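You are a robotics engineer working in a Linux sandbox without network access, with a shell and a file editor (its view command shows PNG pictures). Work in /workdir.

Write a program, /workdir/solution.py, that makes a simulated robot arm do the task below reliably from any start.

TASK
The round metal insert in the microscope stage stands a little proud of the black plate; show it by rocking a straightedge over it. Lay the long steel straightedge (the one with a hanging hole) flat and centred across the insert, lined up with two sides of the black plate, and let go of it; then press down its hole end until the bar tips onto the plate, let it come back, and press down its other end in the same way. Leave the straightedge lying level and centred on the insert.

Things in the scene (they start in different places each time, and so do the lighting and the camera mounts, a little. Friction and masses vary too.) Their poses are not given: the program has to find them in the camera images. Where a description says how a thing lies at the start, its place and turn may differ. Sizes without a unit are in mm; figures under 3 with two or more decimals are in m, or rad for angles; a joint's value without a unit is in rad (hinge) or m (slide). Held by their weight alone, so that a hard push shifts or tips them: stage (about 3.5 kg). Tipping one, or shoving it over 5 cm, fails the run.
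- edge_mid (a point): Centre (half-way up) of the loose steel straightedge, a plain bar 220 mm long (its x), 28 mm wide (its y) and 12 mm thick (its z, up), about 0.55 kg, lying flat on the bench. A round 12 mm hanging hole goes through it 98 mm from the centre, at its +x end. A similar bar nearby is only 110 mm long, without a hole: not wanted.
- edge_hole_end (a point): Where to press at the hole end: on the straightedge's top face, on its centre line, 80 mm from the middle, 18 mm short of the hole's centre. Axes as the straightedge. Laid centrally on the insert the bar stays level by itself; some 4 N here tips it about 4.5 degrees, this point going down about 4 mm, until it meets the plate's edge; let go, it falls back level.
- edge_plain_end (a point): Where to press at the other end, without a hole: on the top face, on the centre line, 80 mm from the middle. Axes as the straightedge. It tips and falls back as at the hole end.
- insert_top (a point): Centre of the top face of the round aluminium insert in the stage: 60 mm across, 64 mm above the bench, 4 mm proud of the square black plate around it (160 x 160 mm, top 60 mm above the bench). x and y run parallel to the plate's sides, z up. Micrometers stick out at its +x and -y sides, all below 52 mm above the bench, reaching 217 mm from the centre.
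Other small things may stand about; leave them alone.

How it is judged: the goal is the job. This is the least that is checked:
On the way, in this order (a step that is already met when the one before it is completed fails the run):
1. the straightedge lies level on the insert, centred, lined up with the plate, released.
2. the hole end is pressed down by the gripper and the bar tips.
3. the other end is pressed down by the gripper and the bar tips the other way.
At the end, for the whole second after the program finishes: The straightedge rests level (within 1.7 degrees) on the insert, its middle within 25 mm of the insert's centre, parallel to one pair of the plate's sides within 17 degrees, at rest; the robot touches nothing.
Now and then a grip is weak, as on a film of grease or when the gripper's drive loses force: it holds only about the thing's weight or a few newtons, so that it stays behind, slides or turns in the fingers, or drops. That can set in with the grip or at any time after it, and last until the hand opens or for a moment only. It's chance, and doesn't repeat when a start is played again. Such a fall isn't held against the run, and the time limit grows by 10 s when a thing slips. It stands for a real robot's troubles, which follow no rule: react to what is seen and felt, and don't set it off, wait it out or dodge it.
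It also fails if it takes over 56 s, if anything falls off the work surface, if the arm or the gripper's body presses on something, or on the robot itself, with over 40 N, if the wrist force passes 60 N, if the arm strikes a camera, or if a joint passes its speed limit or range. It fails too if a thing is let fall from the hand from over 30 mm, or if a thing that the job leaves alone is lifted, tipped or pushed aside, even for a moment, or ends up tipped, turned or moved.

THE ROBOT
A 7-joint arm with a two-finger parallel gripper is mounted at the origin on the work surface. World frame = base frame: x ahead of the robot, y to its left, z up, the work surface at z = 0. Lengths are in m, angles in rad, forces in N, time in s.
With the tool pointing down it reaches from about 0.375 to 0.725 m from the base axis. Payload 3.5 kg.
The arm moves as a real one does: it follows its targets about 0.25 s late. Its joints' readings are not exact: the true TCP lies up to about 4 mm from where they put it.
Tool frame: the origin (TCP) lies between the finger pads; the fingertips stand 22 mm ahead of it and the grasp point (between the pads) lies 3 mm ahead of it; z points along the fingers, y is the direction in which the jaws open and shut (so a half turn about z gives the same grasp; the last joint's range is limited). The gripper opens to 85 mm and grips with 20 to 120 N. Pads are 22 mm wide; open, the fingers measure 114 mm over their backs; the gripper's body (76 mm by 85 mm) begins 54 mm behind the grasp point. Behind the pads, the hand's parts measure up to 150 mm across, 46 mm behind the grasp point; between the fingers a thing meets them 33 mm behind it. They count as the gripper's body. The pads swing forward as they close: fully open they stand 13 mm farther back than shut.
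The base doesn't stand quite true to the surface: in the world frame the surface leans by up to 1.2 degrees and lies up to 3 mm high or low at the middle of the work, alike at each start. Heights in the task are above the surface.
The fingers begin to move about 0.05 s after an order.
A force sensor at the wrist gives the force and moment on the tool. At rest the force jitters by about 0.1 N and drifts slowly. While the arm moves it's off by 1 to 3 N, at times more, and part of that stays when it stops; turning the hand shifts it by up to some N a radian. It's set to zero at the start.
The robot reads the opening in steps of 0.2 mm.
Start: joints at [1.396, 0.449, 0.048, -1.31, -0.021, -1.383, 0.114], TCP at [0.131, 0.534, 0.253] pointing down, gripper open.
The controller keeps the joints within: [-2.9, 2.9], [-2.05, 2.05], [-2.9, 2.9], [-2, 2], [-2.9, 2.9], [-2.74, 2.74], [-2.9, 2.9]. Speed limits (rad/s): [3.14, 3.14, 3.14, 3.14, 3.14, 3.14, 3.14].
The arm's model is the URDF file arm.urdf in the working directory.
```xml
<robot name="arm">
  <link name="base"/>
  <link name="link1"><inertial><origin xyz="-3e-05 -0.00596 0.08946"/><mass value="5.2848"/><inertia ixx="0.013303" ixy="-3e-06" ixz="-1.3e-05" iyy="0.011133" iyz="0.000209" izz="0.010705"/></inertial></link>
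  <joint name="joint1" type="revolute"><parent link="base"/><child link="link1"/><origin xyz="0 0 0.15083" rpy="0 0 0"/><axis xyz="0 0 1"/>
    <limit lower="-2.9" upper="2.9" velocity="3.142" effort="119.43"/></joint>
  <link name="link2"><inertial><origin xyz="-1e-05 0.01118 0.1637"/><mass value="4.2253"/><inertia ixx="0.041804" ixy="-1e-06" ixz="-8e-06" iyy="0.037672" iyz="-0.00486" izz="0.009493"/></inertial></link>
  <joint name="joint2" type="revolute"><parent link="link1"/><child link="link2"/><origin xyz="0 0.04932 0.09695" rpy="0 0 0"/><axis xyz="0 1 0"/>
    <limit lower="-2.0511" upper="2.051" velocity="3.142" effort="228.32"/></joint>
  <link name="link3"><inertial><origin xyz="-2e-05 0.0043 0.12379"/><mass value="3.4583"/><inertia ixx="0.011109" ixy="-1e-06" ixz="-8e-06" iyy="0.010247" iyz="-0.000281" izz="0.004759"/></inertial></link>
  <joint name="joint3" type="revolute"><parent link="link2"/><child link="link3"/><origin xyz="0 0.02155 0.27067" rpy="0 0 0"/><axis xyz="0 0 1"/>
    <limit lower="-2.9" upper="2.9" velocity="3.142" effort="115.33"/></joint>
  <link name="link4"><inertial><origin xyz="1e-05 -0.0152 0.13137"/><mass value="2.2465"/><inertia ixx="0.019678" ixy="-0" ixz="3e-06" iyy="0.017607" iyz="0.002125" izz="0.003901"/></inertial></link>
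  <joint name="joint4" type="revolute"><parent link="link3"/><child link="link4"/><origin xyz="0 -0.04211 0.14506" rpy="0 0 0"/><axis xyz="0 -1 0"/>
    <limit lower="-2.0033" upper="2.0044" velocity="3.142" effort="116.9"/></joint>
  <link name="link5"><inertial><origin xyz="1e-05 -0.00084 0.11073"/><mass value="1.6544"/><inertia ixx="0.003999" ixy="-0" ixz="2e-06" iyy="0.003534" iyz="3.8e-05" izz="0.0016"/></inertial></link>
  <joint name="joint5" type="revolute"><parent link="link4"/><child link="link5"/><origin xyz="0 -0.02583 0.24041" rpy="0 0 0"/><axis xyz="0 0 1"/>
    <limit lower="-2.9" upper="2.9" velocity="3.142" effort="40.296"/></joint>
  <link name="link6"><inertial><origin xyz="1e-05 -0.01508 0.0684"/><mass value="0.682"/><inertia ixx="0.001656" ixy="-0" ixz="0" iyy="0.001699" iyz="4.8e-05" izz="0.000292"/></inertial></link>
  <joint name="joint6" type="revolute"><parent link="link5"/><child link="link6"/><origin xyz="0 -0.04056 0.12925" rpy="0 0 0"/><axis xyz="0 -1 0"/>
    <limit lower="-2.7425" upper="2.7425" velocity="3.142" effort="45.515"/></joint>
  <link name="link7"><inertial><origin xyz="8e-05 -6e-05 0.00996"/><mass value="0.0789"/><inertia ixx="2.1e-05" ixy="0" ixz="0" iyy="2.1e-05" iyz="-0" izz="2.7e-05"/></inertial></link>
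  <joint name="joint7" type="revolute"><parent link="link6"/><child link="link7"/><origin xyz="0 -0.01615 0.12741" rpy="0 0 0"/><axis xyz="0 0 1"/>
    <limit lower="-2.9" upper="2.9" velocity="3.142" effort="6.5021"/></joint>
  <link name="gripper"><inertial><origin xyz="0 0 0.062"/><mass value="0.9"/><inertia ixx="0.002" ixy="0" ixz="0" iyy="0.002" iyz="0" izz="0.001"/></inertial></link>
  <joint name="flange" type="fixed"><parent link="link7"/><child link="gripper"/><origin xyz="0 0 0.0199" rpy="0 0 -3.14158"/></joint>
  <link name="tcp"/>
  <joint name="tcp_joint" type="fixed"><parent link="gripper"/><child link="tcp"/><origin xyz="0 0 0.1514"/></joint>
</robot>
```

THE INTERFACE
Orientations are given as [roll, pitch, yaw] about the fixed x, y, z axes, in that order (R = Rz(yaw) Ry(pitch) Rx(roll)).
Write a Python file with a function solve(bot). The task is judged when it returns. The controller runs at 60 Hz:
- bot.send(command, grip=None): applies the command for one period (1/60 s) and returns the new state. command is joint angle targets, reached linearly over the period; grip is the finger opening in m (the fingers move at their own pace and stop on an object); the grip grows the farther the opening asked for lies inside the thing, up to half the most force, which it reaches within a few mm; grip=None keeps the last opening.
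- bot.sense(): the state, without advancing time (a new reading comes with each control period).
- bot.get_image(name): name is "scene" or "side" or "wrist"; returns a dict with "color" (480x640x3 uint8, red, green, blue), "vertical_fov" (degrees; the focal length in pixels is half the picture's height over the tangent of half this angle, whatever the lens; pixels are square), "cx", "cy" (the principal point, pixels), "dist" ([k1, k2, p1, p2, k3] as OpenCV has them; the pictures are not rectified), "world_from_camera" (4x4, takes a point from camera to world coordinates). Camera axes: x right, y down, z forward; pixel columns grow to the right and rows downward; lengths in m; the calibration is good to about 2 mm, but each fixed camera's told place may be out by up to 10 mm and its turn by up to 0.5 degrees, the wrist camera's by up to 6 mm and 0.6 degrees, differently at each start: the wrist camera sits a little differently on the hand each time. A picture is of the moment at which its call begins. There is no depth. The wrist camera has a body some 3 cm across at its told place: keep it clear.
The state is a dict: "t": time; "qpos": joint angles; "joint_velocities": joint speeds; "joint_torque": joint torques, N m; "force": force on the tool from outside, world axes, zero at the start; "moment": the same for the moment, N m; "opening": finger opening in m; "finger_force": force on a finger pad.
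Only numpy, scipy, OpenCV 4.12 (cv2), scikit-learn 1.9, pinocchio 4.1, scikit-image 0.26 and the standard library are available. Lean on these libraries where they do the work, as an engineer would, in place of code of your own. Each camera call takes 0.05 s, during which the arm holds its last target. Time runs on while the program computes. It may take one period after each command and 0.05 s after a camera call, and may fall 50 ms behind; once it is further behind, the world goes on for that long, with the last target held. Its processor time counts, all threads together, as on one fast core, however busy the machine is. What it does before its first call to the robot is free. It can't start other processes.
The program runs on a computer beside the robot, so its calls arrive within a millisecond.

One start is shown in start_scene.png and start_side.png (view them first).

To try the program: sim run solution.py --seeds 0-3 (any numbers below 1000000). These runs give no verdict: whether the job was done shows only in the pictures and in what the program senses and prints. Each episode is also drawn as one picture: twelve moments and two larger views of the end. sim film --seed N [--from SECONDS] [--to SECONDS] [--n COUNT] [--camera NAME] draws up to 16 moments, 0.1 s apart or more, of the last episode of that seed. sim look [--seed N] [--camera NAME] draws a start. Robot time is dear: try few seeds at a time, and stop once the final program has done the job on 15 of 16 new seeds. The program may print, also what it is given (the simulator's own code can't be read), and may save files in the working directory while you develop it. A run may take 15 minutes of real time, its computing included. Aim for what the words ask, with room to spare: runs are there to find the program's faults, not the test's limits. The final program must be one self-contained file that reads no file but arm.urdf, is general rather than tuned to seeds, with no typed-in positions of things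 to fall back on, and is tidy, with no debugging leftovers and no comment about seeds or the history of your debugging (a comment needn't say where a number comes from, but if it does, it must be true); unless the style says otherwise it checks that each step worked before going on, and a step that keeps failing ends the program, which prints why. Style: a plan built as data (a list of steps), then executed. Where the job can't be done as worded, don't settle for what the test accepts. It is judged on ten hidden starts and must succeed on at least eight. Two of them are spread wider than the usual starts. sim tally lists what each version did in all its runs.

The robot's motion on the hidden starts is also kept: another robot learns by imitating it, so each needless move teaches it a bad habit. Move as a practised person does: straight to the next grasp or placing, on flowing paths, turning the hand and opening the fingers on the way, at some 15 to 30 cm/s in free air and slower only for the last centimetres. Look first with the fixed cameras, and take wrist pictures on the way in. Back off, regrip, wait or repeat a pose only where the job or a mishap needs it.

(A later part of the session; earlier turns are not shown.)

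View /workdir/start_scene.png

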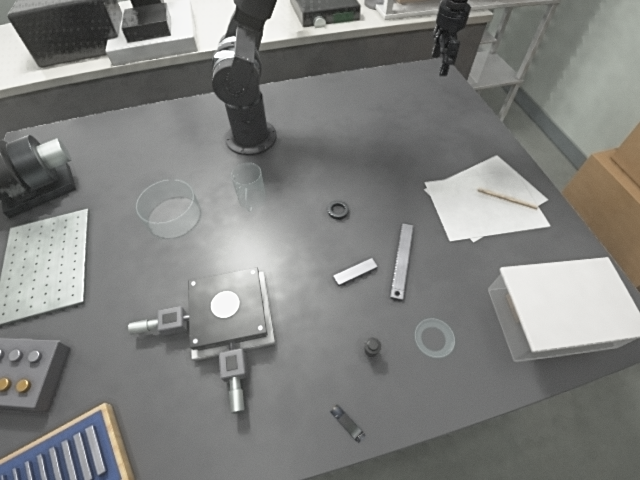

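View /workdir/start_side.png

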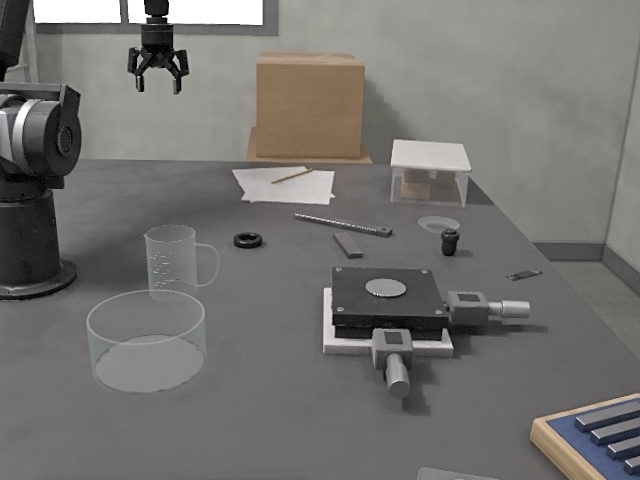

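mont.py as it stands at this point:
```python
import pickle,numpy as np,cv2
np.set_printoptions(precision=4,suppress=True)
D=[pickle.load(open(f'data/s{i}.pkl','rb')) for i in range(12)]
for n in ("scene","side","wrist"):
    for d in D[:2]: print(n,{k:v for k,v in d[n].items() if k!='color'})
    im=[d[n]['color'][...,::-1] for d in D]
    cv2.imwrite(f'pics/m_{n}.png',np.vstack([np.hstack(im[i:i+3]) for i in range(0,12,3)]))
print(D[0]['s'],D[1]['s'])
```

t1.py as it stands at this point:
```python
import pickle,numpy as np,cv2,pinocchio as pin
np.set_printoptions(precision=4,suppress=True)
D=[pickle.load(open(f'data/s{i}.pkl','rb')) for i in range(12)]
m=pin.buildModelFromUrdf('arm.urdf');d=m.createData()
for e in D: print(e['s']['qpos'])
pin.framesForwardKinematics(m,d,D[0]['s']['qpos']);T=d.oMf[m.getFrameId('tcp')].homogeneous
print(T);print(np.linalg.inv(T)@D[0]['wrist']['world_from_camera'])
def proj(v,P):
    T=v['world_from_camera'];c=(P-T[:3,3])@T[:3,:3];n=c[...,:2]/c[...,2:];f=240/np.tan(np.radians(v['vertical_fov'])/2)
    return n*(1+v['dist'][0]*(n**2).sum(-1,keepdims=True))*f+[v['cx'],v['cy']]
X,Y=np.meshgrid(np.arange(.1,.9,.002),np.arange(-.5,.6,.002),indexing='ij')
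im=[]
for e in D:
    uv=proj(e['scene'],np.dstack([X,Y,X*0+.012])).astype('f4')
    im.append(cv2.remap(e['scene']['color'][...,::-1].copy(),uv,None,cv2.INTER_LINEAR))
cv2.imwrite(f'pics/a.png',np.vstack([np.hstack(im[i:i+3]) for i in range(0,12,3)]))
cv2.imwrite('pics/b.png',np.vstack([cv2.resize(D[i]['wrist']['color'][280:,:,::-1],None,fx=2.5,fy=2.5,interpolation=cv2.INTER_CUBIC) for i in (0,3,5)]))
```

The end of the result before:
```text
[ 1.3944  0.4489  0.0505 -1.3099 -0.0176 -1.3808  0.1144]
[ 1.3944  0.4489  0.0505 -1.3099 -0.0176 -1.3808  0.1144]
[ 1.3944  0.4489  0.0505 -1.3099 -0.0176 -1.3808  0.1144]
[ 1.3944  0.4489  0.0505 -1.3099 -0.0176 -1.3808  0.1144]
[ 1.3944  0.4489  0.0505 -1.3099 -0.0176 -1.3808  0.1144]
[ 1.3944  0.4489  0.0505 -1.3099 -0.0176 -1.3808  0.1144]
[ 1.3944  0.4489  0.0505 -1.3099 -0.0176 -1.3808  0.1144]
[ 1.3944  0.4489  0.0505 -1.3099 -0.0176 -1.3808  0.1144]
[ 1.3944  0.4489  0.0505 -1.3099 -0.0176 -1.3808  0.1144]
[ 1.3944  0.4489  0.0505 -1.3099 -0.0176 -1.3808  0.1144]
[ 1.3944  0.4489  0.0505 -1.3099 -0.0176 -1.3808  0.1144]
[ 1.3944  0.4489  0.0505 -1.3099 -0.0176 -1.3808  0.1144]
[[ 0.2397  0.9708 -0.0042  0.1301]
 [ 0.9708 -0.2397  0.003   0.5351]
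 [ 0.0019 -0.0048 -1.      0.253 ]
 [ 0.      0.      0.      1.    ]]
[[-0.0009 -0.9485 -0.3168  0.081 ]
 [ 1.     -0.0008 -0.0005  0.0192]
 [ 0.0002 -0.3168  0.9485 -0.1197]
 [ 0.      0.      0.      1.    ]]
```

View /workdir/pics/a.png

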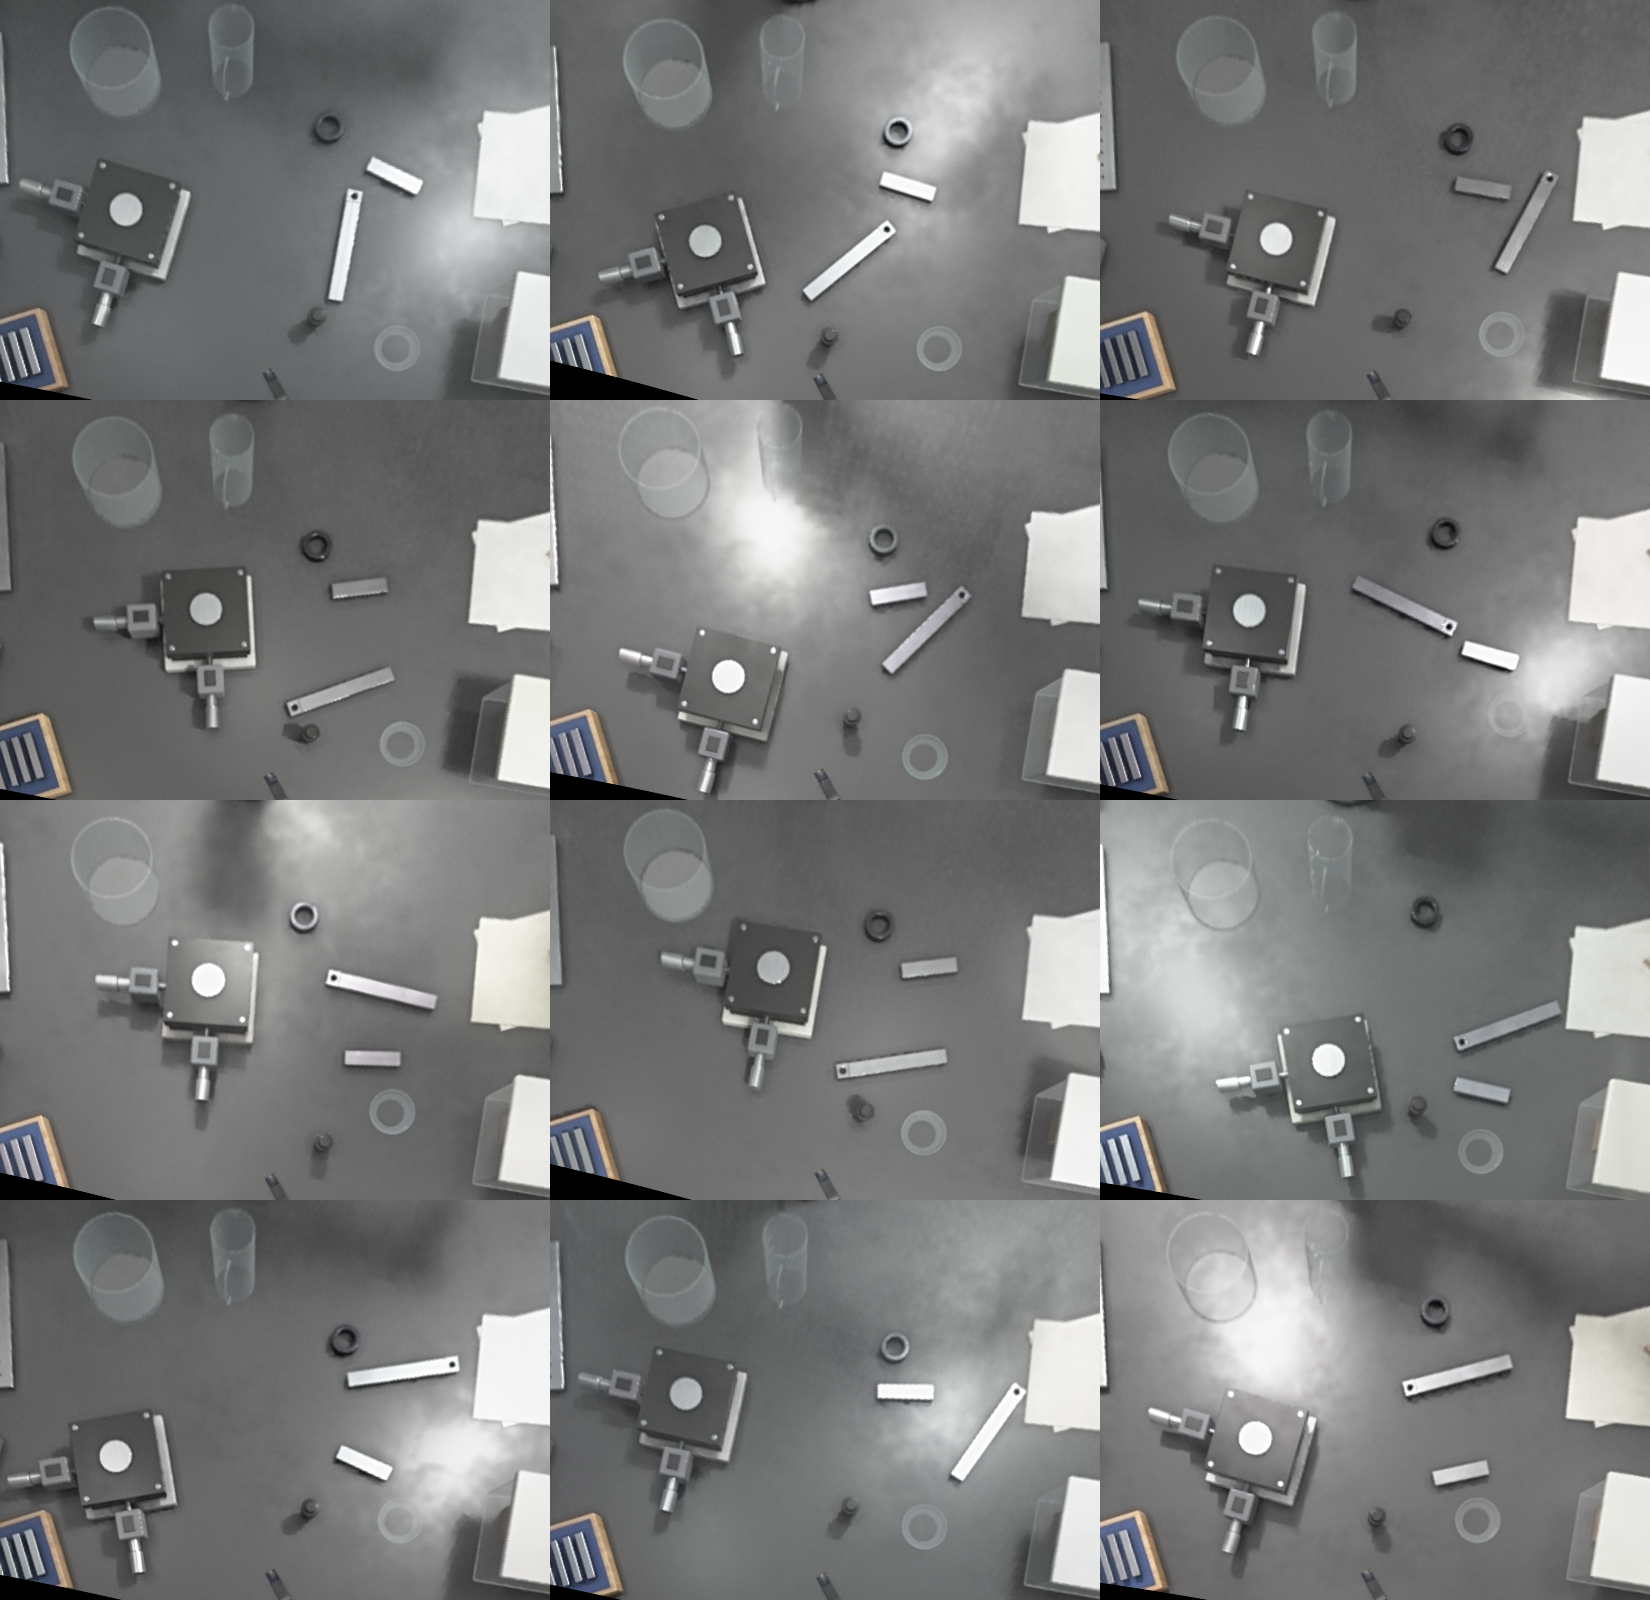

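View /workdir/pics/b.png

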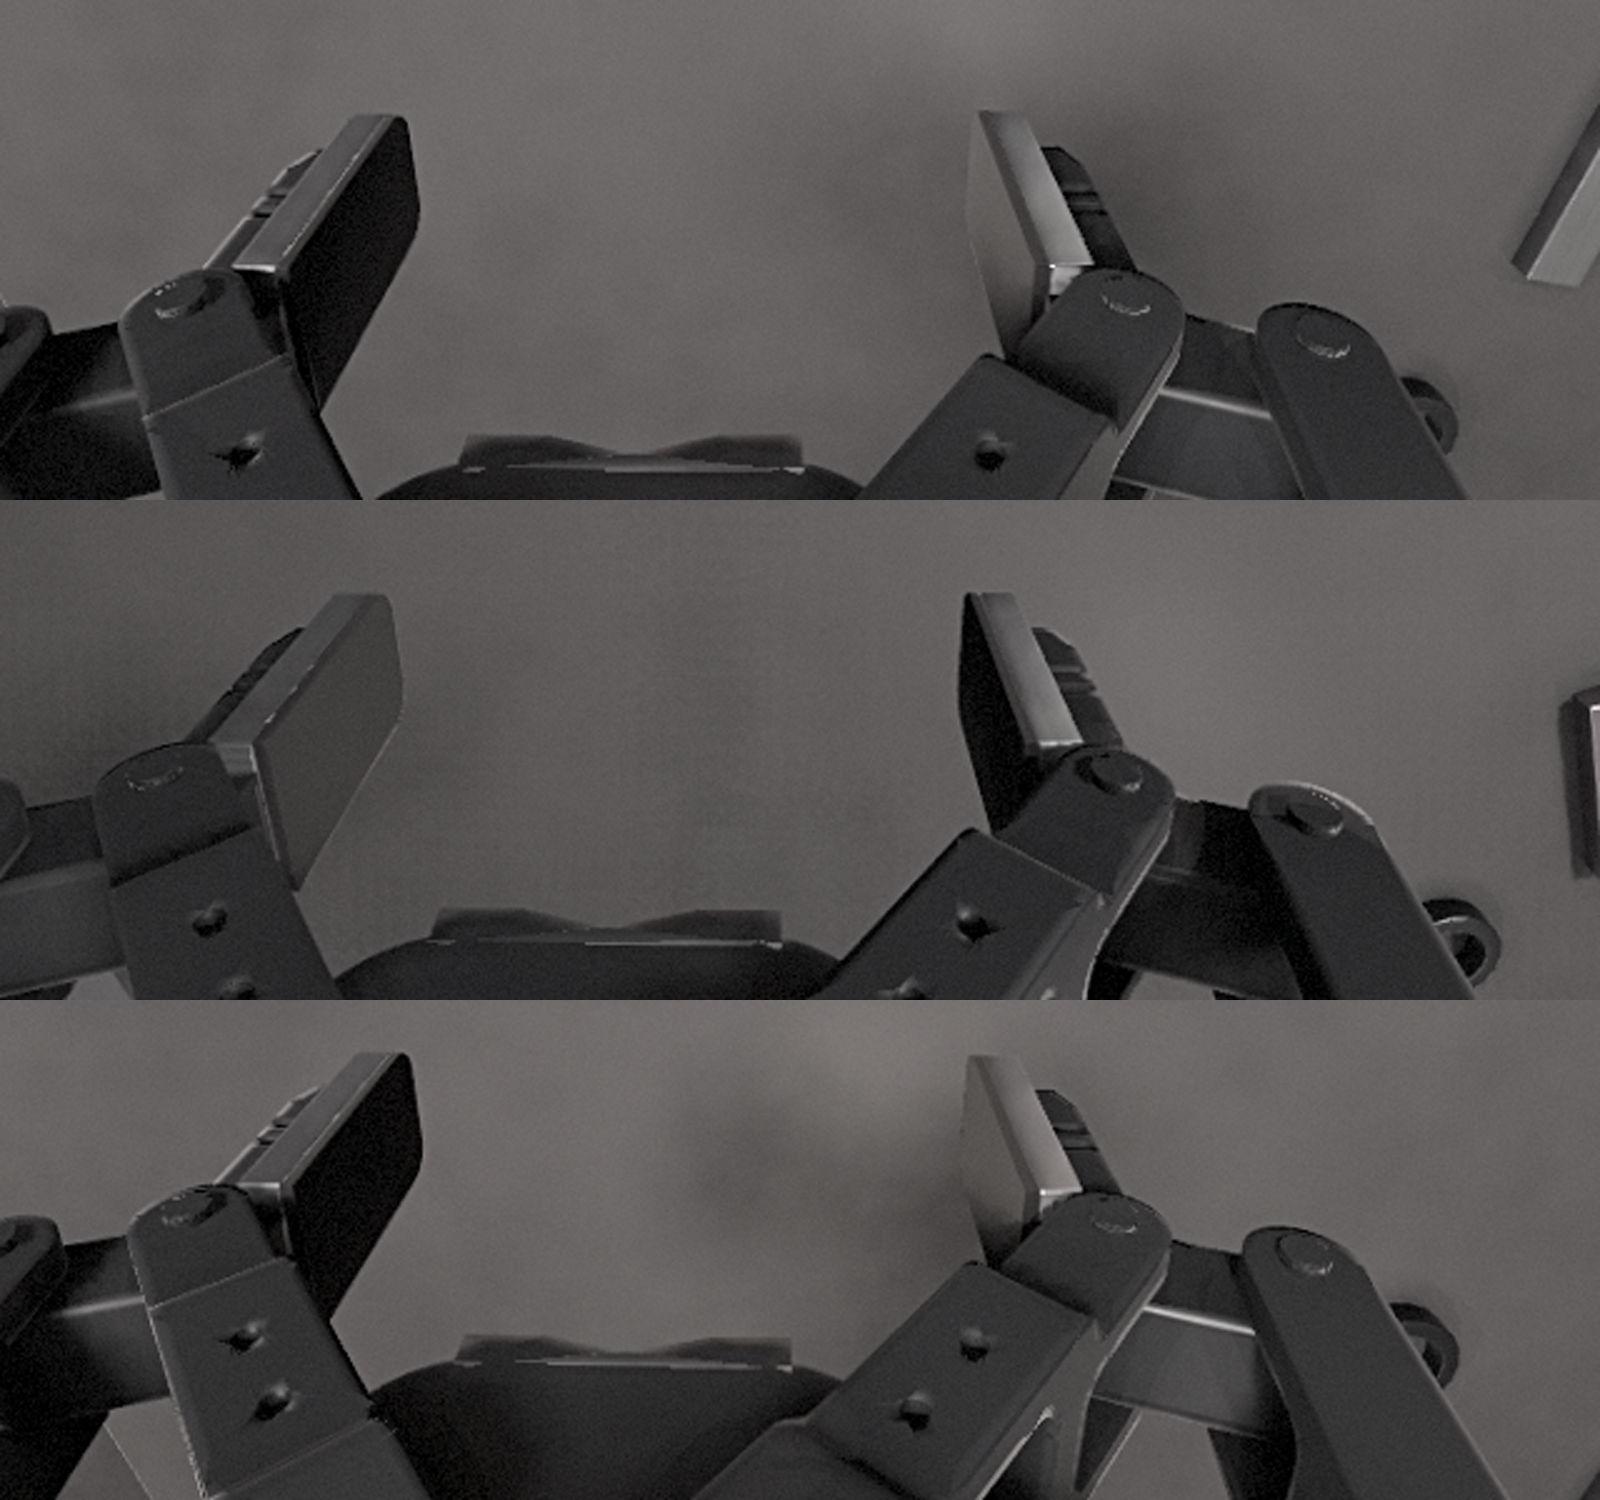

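```bash
cd /workdir; cat > vis.py <<'E'
import itertools
from dataclasses import dataclass
import cv2
import numpy as np
import pinocchio as pin
from scipy.spatial.transform import Rotation
cv2.setNumThreads(1)
BAR = np.array([0.220, 0.028, 0.012])
HOLE_X, HOLE_R = 0.098, 0.006
INSERT_R, INSERT_Z, PROUD, PLATE = 0.030, 0.064, 0.004, 0.160

def transform(xyz=(0, 0, 0), rpy=(0, 0, 0)):
    T = np.eye(4)
    T[:3, :3] = pin.rpy.rpyToMatrix(*map(float, rpy))
    T[:3, 3] = xyz
    return T
def apply(T, points):
    return points @ T[:3, :3].T + T[:3, 3]
def nudged(T, step):
    return T @ transform(step[:3], step[3:])
def heading(T):
    return np.arctan2(T[1, 0], T[0, 0])

def line(a, b, count, faces=((0,0,0),(0,0,0))):
    a, b = np.array(a, float), np.array(b, float)
    points = a + np.outer((np.arange(count) + 0.5) / count, b - a)
    rest = np.concatenate([(b - a) / np.linalg.norm(b - a), *faces])
    return np.hstack([points, np.tile(rest, (count, 1))])
def circle(centre, radius, count, up=1):
    a = np.linspace(0, 2 * np.pi, count, endpoint=False)
    c, s, o = np.cos(a), np.sin(a), np.zeros(count)
    return np.hstack([centre + radius * np.c_[c, s, o], np.c_[-s, c, o], np.tile([0, 0, up], (count, 2))])
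def box(size, counts, centre=(0,0,0)):
    edges = []
    for axis, count in enumerate(counts):
        along, u, v = np.roll(np.eye(3), -axis, axis=0)
        for su, sv in itertools.product((-1, 1), repeat=2):
            mid = centre + (su * u + sv * v) * size / 2
            edges.append(line(mid - along * size / 2, mid + along * size / 2, count, (su * u, sv * v)))
    return np.vstack(edges)
def corners(size, centre=(0,0,0)):
    return centre + np.array(list(itertools.product((-0.5, 0.5), repeat=3))) * size

BAR_EDGES = np.vstack([box(BAR, (28, 8, 2))] + [circle((HOLE_X, 0, up * BAR[2] / 2), HOLE_R, 14, up) for up in (1, -1)])
SQ = np.array([(1,1),(-1,1),(-1,-1),(1,-1)])
STAGE_EDGES = np.vstack([circle((0,0,0), INSERT_R, 60)] + [line((*a*PLATE/2,-PROUD),(*b*PLATE/2,-PROUD),24,((0,0,1),)*2) for a,b in zip(SQ,np.roll(SQ,1,0))])

class View:
    def __init__(self, shot):
        self.pose = np.array(shot["world_from_camera"], float)
        self.focal = shot["color"].shape[0] / 2 / np.tan(np.radians(shot["vertical_fov"]) / 2)
        self.centre = np.array([shot["cx"], shot["cy"]])
        self.dist = shot["dist"]
        self.grey = np.sqrt(cv2.cvtColor(shot["color"], cv2.COLOR_RGB2GRAY).astype(np.float32) + 20)
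        self.hidden = np.zeros(self.grey.shape, np.uint8)
    def project(self, points):
        local = (points - self.pose[:3, 3]) @ self.pose[:3, :3]
        depth = np.maximum(local[..., 2], 0.01)
        x, y = local[..., 0] / depth, local[..., 1] / depth
        k1, k2, p1, p2, k3 = self.dist
        r2 = np.minimum(x * x + y * y, 2.0)
        gain = 1 + r2 * (k1 + r2 * (k2 + r2 * k3)) + 2 * (p1 * y + p2 * x)
        return np.stack([x * gain + p2 * r2, y * gain + p1 * r2], -1) * self.focal + self.centre
    def hide(self, points):
        cv2.fillConvexPoly(self.hidden, cv2.convexHull(self.project(points).round().astype(np.int32)), 1)
    def outline(self, edges, pose):
        to_eye = apply(np.linalg.inv(pose), self.pose[:3, 3]) - edges[:, :3]
        facing = np.maximum((to_eye * edges[:, 6:9]).sum(1), (to_eye * edges[:, 9:]).sum(1)) >= 0
        edges = edges[facing]
        edges = edges[sample(self.hidden, self.project(apply(pose, edges[:, :3]))[None], 1)[0] == 0]
        points, eps = edges[:, :3], 1e-5
        moves = [0 * points, edges[:, 3:6]] + [a + 0 * points for a in np.eye(3)] + [np.cross(a, points) for a in np.eye(3)]
        pixels = self.project(apply(pose, points + eps * np.array(moves)))
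        rates = (pixels[1:] - pixels[0]) / eps
        normals = rates[0, :, ::-1] * (1, -1) / (np.linalg.norm(rates[0], axis=1, keepdims=True) + 1e-9)
        return pixels[0], normals, rates[1:]

def sample(image, pixels, outside=0):
    return cv2.remap(image, pixels.astype(np.float32), None, cv2.INTER_LINEAR, borderValue=outside)
def edge_field(grey, blur):
    smooth = cv2.GaussianBlur(grey, (0, 0), 0.7)
    gx, gy = cv2.Sobel(smooth, -1, 1, 0, scale=1 / 8), cv2.Sobel(smooth, -1, 0, 1, scale=1 / 8)
    power = gx * gx + gy * gy
    norm = cv2.dilate(power, np.ones((3, 3))) + 0.12 ** 2
    return cv2.GaussianBlur(cv2.merge([(gx * gx - gy * gy) / norm, 2 * gx * gy / norm]), (0, 0), blur)
def grid(spans, counts):
    axes = [np.linspace(-s, s, n) for s, n in zip(spans, counts)]
    return np.stack(np.meshgrid(*axes), -1).reshape(-1, len(spans))
def search(view, edges, pose, steps, blur):
    pixels, normals, rates = view.outline(edges, pose)
    nx, ny = normals.T
    moved = pixels.astype('f4') + np.tensordot(steps.astype('f4'), rates.astype('f4'), 1)
    scores = sample(edge_field(view.grey, blur), moved).reshape(len(steps), -1) @ np.c_[nx * nx - ny * ny, 2 * nx * ny].ravel().astype('f4')
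    return nudged(pose, steps[scores.argmax()]), scores.max()/len(pixels)
def nearest_edges(view, pixels, normals, reach):
    offsets = np.arange(-reach - 2, reach + 2.01, 0.25)
    profile = cv2.remap(view.grey, (pixels[:, None] + offsets[:, None] * normals[:, None]).astype('f4'),None,cv2.INTER_LINEAR,borderMode=cv2.BORDER_REPLICATE)
    from scipy.ndimage import gaussian_filter1d
    slope = 4 * np.abs(gaussian_filter1d(profile, 2.8, order=1, mode='nearest'))
    peak = (slope >= np.roll(slope, 1, 1)) & (slope > np.roll(slope, -1, 1)) & (np.abs(offsets) <= reach)
    strength = peak * slope ** 2 / (slope ** 2 + 0.25 ** 2)
    best = (strength * np.exp(-(offsets / reach) ** 2)).argmax(1)
    return offsets[best], strength[np.arange(len(best)), best]
def fit(views, edges, pose, spread, reaches=(4, 3, 2, 2, 1.5)):
    total = np.zeros(6)
    prior = np.diag(1 / np.square(spread))
    for reach in reaches:
        rows = []
        for view in views:
            pixels, normals, rates = view.outline(edges, nudged(pose, total))
            if len(pixels):
                rows.append(np.c_[(rates * normals).sum(2).T, np.transpose(nearest_edges(view, pixels, normals, reach))])
        if not rows: return pose, 0.
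        rows = np.vstack(rows)
        J, miss, strength = rows[:, :6], rows[:, 6], rows[:, 7]
        step = np.zeros(6)
        for _ in range(4):
            weight = strength / (1 + ((miss - J @ step) / (reach / 2)) ** 2) / 2.0 ** 2
            step = np.linalg.solve(J.T * weight @ J + prior, J.T * weight @ miss - prior @ total)
        total += step
    return nudged(pose, total), np.mean(strength * (np.abs(miss - J @ step) < 1))

CELL = 0.0025
MAP_CENTRE, MAP_CELLS = np.array([0.45, 0.0]), 480
def bench_map(view, height):
    ticks = (np.arange(MAP_CELLS) - MAP_CELLS / 2) * CELL
    x, y = np.meshgrid(MAP_CENTRE[0] + ticks, MAP_CENTRE[1] + ticks)
    points = np.dstack([x, y, np.full_like(x, height)])
    radius = np.hypot(x, y)
    return sample(view.grey, view.project(points)), points, (radius > 0.28) & (radius < 0.82) & (x > 0.1)
def peaks(score, count, gap):
    score = score.copy()
    for _ in range(count):
        _, _, _, at = cv2.minMaxLoc(score)
        yield at[::-1]
        cv2.circle(score, at, gap, -1e9, -1)
def bar_candidates(view, height, count):
    grey, points, reach = bench_map(view, height)
    field = edge_field(grey, 0.7)
    size, mid = grey.shape, (MAP_CELLS / 2,) * 2
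    best, turn = np.full(size, -1, np.float32), np.zeros(size)
    L, W = (BAR[:2] / 2 / CELL).round().astype(int)
    for angle in np.radians(np.arange(0, 180, 3)):
        across = -(field[..., 0] * np.float32(np.cos(2 * angle)) + field[..., 1] * np.float32(np.sin(2 * angle)))
        M = cv2.getRotationMatrix2D(mid, np.degrees(angle), 1)
        across = cv2.warpAffine(across, M, size)
        sides, ends = cv2.blur(across, (2 * L + 1, 1)), -cv2.blur(across, (3, 2 * W - 3))
        score = np.minimum(np.roll(sides, W, 0), np.roll(sides, -W, 0)) + 0.2 * (np.roll(ends, L, 1) + np.roll(ends, -L, 1))
        score = cv2.warpAffine(score, M, size, flags=cv2.WARP_INVERSE_MAP | cv2.INTER_NEAREST)
        turn[score > best] = angle
        best = np.maximum(best, score)
    return [(transform(points[at] - (0, 0, BAR[2] / 2), (0, 0, turn[at])),best[at]) for at in peaks(best * reach, count, 12)]
def hole_contrast(view, pose):
    centre = (HOLE_X, 0, BAR[2] / 2)
    inner, outer = (sample(view.grey, view.project(apply(pose, circle(centre, r, 16)[None, :, :3])))[0] for r in (0.003, 0.0095))
    return np.abs(np.median(outer) - inner).mean()
def stage_candidates(view, count):
    grey, points, reach = bench_map(view, INSERT_Z)
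    grey = cv2.GaussianBlur(grey, (0, 0), 1)
    gx, gy = cv2.Sobel(grey, -1, 1, 0, scale=1 / 8), cv2.Sobel(grey, -1, 0, 1, scale=1 / 8)
    norm = np.hypot(gx, gy) + 0.2
    y, x = np.mgrid[-16:17, -16:17]
    ring = np.exp(-(np.hypot(x, y) - INSERT_R / CELL) ** 2)
    ring /= -(ring * np.hypot(x, y)).sum()
    score = cv2.filter2D(gx / norm, -1, ring * x) + cv2.filter2D(gy / norm, -1, ring * y)
    field = edge_field(view.grey, 1.0)
    out=[]
    for at in peaks(score * reach, count, 20):
        poses = [transform(points[at], (0, 0, a)) for a in np.radians(np.arange(-45, 45, 2))]
        def sc(p):
            pixels, n, _ = view.outline(STAGE_EDGES, p); nx,ny=n.T
            return (sample(field,pixels[None])[0]*np.c_[nx * nx - ny * ny, 2 * nx * ny]).sum()
        out.append((max(poses,key=sc),score[at]))
    return out
E
cat > dv.py <<'E'
import numpy as np,cv2,pickle
np.set_printoptions(precision=4,suppress=True,linewidth=160)
def draw(shot,view,items,S=3,crop=None):
    im=cv2.resize(shot['color'][...,::-1],None,fx=S,fy=S,interpolation=cv2.INTER_CUBIC);c=None
    for (e,p),col in zip(items,[(0,0,255),(0,255,0),(255,128,0),(0,255,255)]):
        px=view.outline(e,p)[0]
        if c is None and len(px):c=px.mean(0)
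        for u in px: cv2.circle(im,tuple(np.round((u+.5)*S-.5).astype(int).tolist()),1,col,-1)
    if crop: im=cv2.getRectSubPix(im,crop,tuple(np.round((c if c is not None else np.array([320,240.]))*S).tolist()))
    return im
def tile(ims,n,f):
    ims=ims+[ims[0]*0]*(-len(ims)%n)
    cv2.imwrite(f,np.vstack([np.hstack(ims[i:i+n]) for i in range(0,len(ims),n)]))
E
cat > t2.py <<'E'
from vis import *;from dv import *;import time
ims=[];ws=[]
FL=[.01,.01,1e-5,1e-5,1e-5,.1]
PADS=np.vstack([box(np.array([.022,.0065,.0375]),(8,4,12),(0,s*(.0427+.00325),.009-.01875)) for s in(1,-1)])
for i in range(12):
    d=pickle.load(open(f'data/s{i}.pkl','rb'));v=View(d['scene']);t=time.process_time()
    c=bar_candidates(v,.012,4);t1=time.process_time()
    r=[fit([v],BAR_EDGES,search(v,BAR_EDGES,p,grid([.006,.006,0,0,0,.04],[7,9,1,1,1,7]),.6)[0],FL,(2,1.5,1.5)) for p,_ in c]
    b=r[0][0];f=b@transform(rpy=(0,0,np.pi));h=hole_contrast(v,b),hole_contrast(v,f)
    if h[1]>h[0]:b=f
    t2=time.process_time();s=stage_candidates(v,3);rs=[fit([v],STAGE_EDGES,p,FL,(3,2,1.5)) for p,_ in s]
    print(i,np.array([x[1] for x in c]),np.array([x[1] for x in r]),np.array(h),'|',np.array([x[1] for x in s]),np.array([x[1] for x in rs]),np.array([t1-t,t2-t1,time.process_time()-t2]))
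    v2=View(d['side']);G=grid([.025,.04,0,0,0,.03],[35,21,1,1,1,3])
    s2=fit([v2],STAGE_EDGES,search(v2,STAGE_EDGES,rs[0][0],G,1)[0],FL)
    print('    ',b[:3,3],rs[0][0][:3,3],s2[0][:3,3]-rs[0][0][:3,3],heading(s2[0])-heading(rs[0][0]),s2[1])
    ims+=[draw(d['scene'],v,[(BAR_EDGES,b)],3,(320,320)),draw(d['scene'],v,[(STAGE_EDGES,rs[0][0])],3,(320,320))]
    m=pin.buildModelFromUrdf('arm.urdf');dd=m.createData();pin.framesForwardKinematics(m,dd,d['s']['qpos']);T=dd.oMf[m.getFrameId('tcp')].homogeneous
    w=View(d['wrist']);p,sc=search(w,PADS,T,grid([.007]*3+[0]*3,[15]*3+[1]*3),1.5);p,q=fit([w],PADS,p,[.005]*3+[1e-5,1e-5,.005])
    print('     pads',(np.linalg.inv(T)@p)[:3,3],sc,q)
    ws.append(draw(d['wrist'],w,[(PADS,p)],2.5,(950,350)))
tile(ims,6,'pics/a.png');tile(ws,2,'pics/b.png')
E
OMP_NUM_THREADS=1 python3 t2.py
```

View /workdir/pics/a.png

View /workdir/pics/b.png

```text
0 [0.6937 0.4735 0.4674 0.4196] [0.9264 0.6711 0.647  0.3102] [6.8784 0.1483] | [0.8646 0.5386 0.491 ] [0.7435 0.281  0.2227] [0.245  0.0609 0.114 ]
     [0.5878 0.1907 0.006 ] [ 0.5457 -0.2337  0.064 ] [ 0.01   -0.0004 -0.    ] -0.0013956326505508154 0.8828914616352472
     pads [-0.0035  0.0047 -0.0015] 0.18036963 0.534909690807884
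1 [0.6656 0.5158 0.4475 0.4298] [0.8851 0.3272 0.4623 0.5693] [8.8239 0.1472] | [0.8567 0.5359 0.5148] [0.8179 0.1886 0.284 ] [0.2253 0.0344 0.1113]
     [0.6195 0.0976 0.006 ] [ 0.6061 -0.1809  0.064 ] [-0.0035 -0.0115 -0.    ] 0.004981577861036535 0.8614298005898794
     pads [-0.0024 -0.0014 -0.0011] 0.19909976 0.6188957519965091
2 [0.6156 0.449  0.4334 0.4265] [0.9314 0.3062 0.3409 0.3246] [5.176  0.1571] | [0.871  0.5328 0.5262] [0.8832 0.2916 0.1758] [0.2224 0.0349 0.0998]
     [0.5432 0.3529 0.006 ] [ 0.6023 -0.1385  0.064 ] [0.0087 0.0026 0.    ] 0.014861421727569518 0.69540237613285
     pads [-0.0047  0.0033  0.0012] 0.18999563 0.560713564639122
3 [0.6006 0.3943 0.3883 0.3784] [0.7183 0.324  0.4585 0.4471] [0.0586 5.8128] | [0.8584 0.5878 0.4008] [0.8706 0.2694 0.224 ] [0.203  0.0306 0.1005]
     [0.6813 0.1807 0.006 ] [ 0.5465 -0.0847  0.064 ] [ 0.0002 -0.0095 -0.    ] 0.0007523920326388683 0.7828977930908784
     pads [ 0.0003  0.0028 -0.0037] 0.19985478 0.5378937615104304
4 [0.7411 0.4864 0.4683 0.3978] [0.9043 0.6262 0.6482 0.5307] [4.9752 0.0473] | [0.8763 0.5462 0.4386] [0.8081 0.2491 0.2588] [0.2042 0.0338 0.0984]
     [0.5574 0.2532 0.006 ] [ 0.6721 -0.1348  0.064 ] [ 0.005  -0.0004 -0.    ] 0.005823829987504969 0.9133509011604847
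     pads [0.0005 0.0029 0.0036] 0.17635036 0.5584354794377254
5 [0.6621 0.4819 0.4624 0.4568] [0.9144 0.5145 0.329  0.6431] [8.9694 0.0435] | [0.8735 0.5614 0.5341] [0.8741 0.3335 0.2463] [0.216  0.0305 0.1014]
     [0.5106 0.1086 0.006 ] [ 0.5485 -0.1904  0.064 ] [-0.0021  0.0141  0.    ] -0.005117414309255441 0.7269355792265672
     pads [0.0039 0.0039 0.0035] 0.18414012 0.5007619923789106
6 [0.689  0.4708 0.4573 0.4413] [0.8248 0.5833 0.595  0.4112] [0.0908 7.8654] | [0.8346 0.5739 0.4814] [0.8786 0.307  0.2543] [0.2358 0.0352 0.1083]
     [0.4786 0.2621 0.006 ] [ 0.4911 -0.0798  0.064 ] [ 0.0012  0.0117 -0.    ] -0.007257187900541556 0.7998154144256543
     pads [-0.0001  0.0045 -0.0042] 0.18905061 0.6214076674562724
7 [0.7064 0.4789 0.4525 0.4336] [0.7489 0.6046 0.5221 0.3263] [0.1562 4.7709] | [0.8514 0.4743 0.4038] [0.7851 0.2776 0.2401] [0.2083 0.0266 0.0977]
     [0.6269 0.1828 0.006 ] [ 0.4685 -0.0529  0.064 ] [0.0012 0.0048 0.    ] 0.012620620183725645 0.9033763081981585
     pads [-0.0005  0.001  -0.0018] 0.21120405 0.5695126706826462
8 [0.6296 0.4041 0.397  0.385 ] [0.6775 0.4875 0.4304 0.6053] [0.0483 5.5308] | [0.8712 0.5176 0.4131] [0.8508 0.2504 0.1876] [0.1982 0.0321 0.1084]
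     [0.5501 0.3145 0.006 ] [ 0.6434 -0.0422  0.064 ] [-0.0088 -0.0072 -0.    ] 0.006300978437286248 0.8260349348569528
     pads [-0.0013  0.0002 -0.0021] 0.20138523 0.5897984576036429
9 [0.7813 0.5546 0.516  0.4426] [0.9182 0.6096 0.6322 0.5023] [7.9871 0.1433] | [0.871  0.569  0.5541] [0.8894 0.2879 0.2825] [0.1986 0.0281 0.1033]
     [0.4427 0.3071 0.006 ] [ 0.6338 -0.2517  0.064 ] [-0.0005 -0.0039 -0.    ] 0.007887971684803846 0.897530981267874
     pads [-0.0004  0.005  -0.0009] 0.19965623 0.5633547050108771
10 [0.6918 0.4993 0.4676 0.4415] [0.9306 0.2475 0.6233 0.6113] [6.8738 0.1284] | [0.8507 0.5731 0.4943] [0.7332 0.3051 0.2792] [0.2095 0.026  0.1041]
     [0.5639 0.3759 0.006 ] [ 0.5169 -0.2142  0.064 ] [-0.0016  0.0122  0.    ] 0.014072924680166715 0.7751853343767997
     pads [-0.0039 -0.0011  0.0028] 0.23423617 0.6591880797317976
11 [0.8336 0.557  0.5521 0.4756] [0.8053 0.5548 0.5611 0.3942] [0.1158 7.8436] | [0.84   0.552  0.4505] [0.7954 0.2808 0.2077] [0.2078 0.0322 0.1033]
     [0.4499 0.2151 0.006 ] [ 0.5986 -0.1782  0.064 ] [0.0108 0.0222 0.    ] -0.015266661384809865 0.7067874971007069
     pads [-0.0052  0.0041  0.0026] 0.21852602 0.6465130727456199
```

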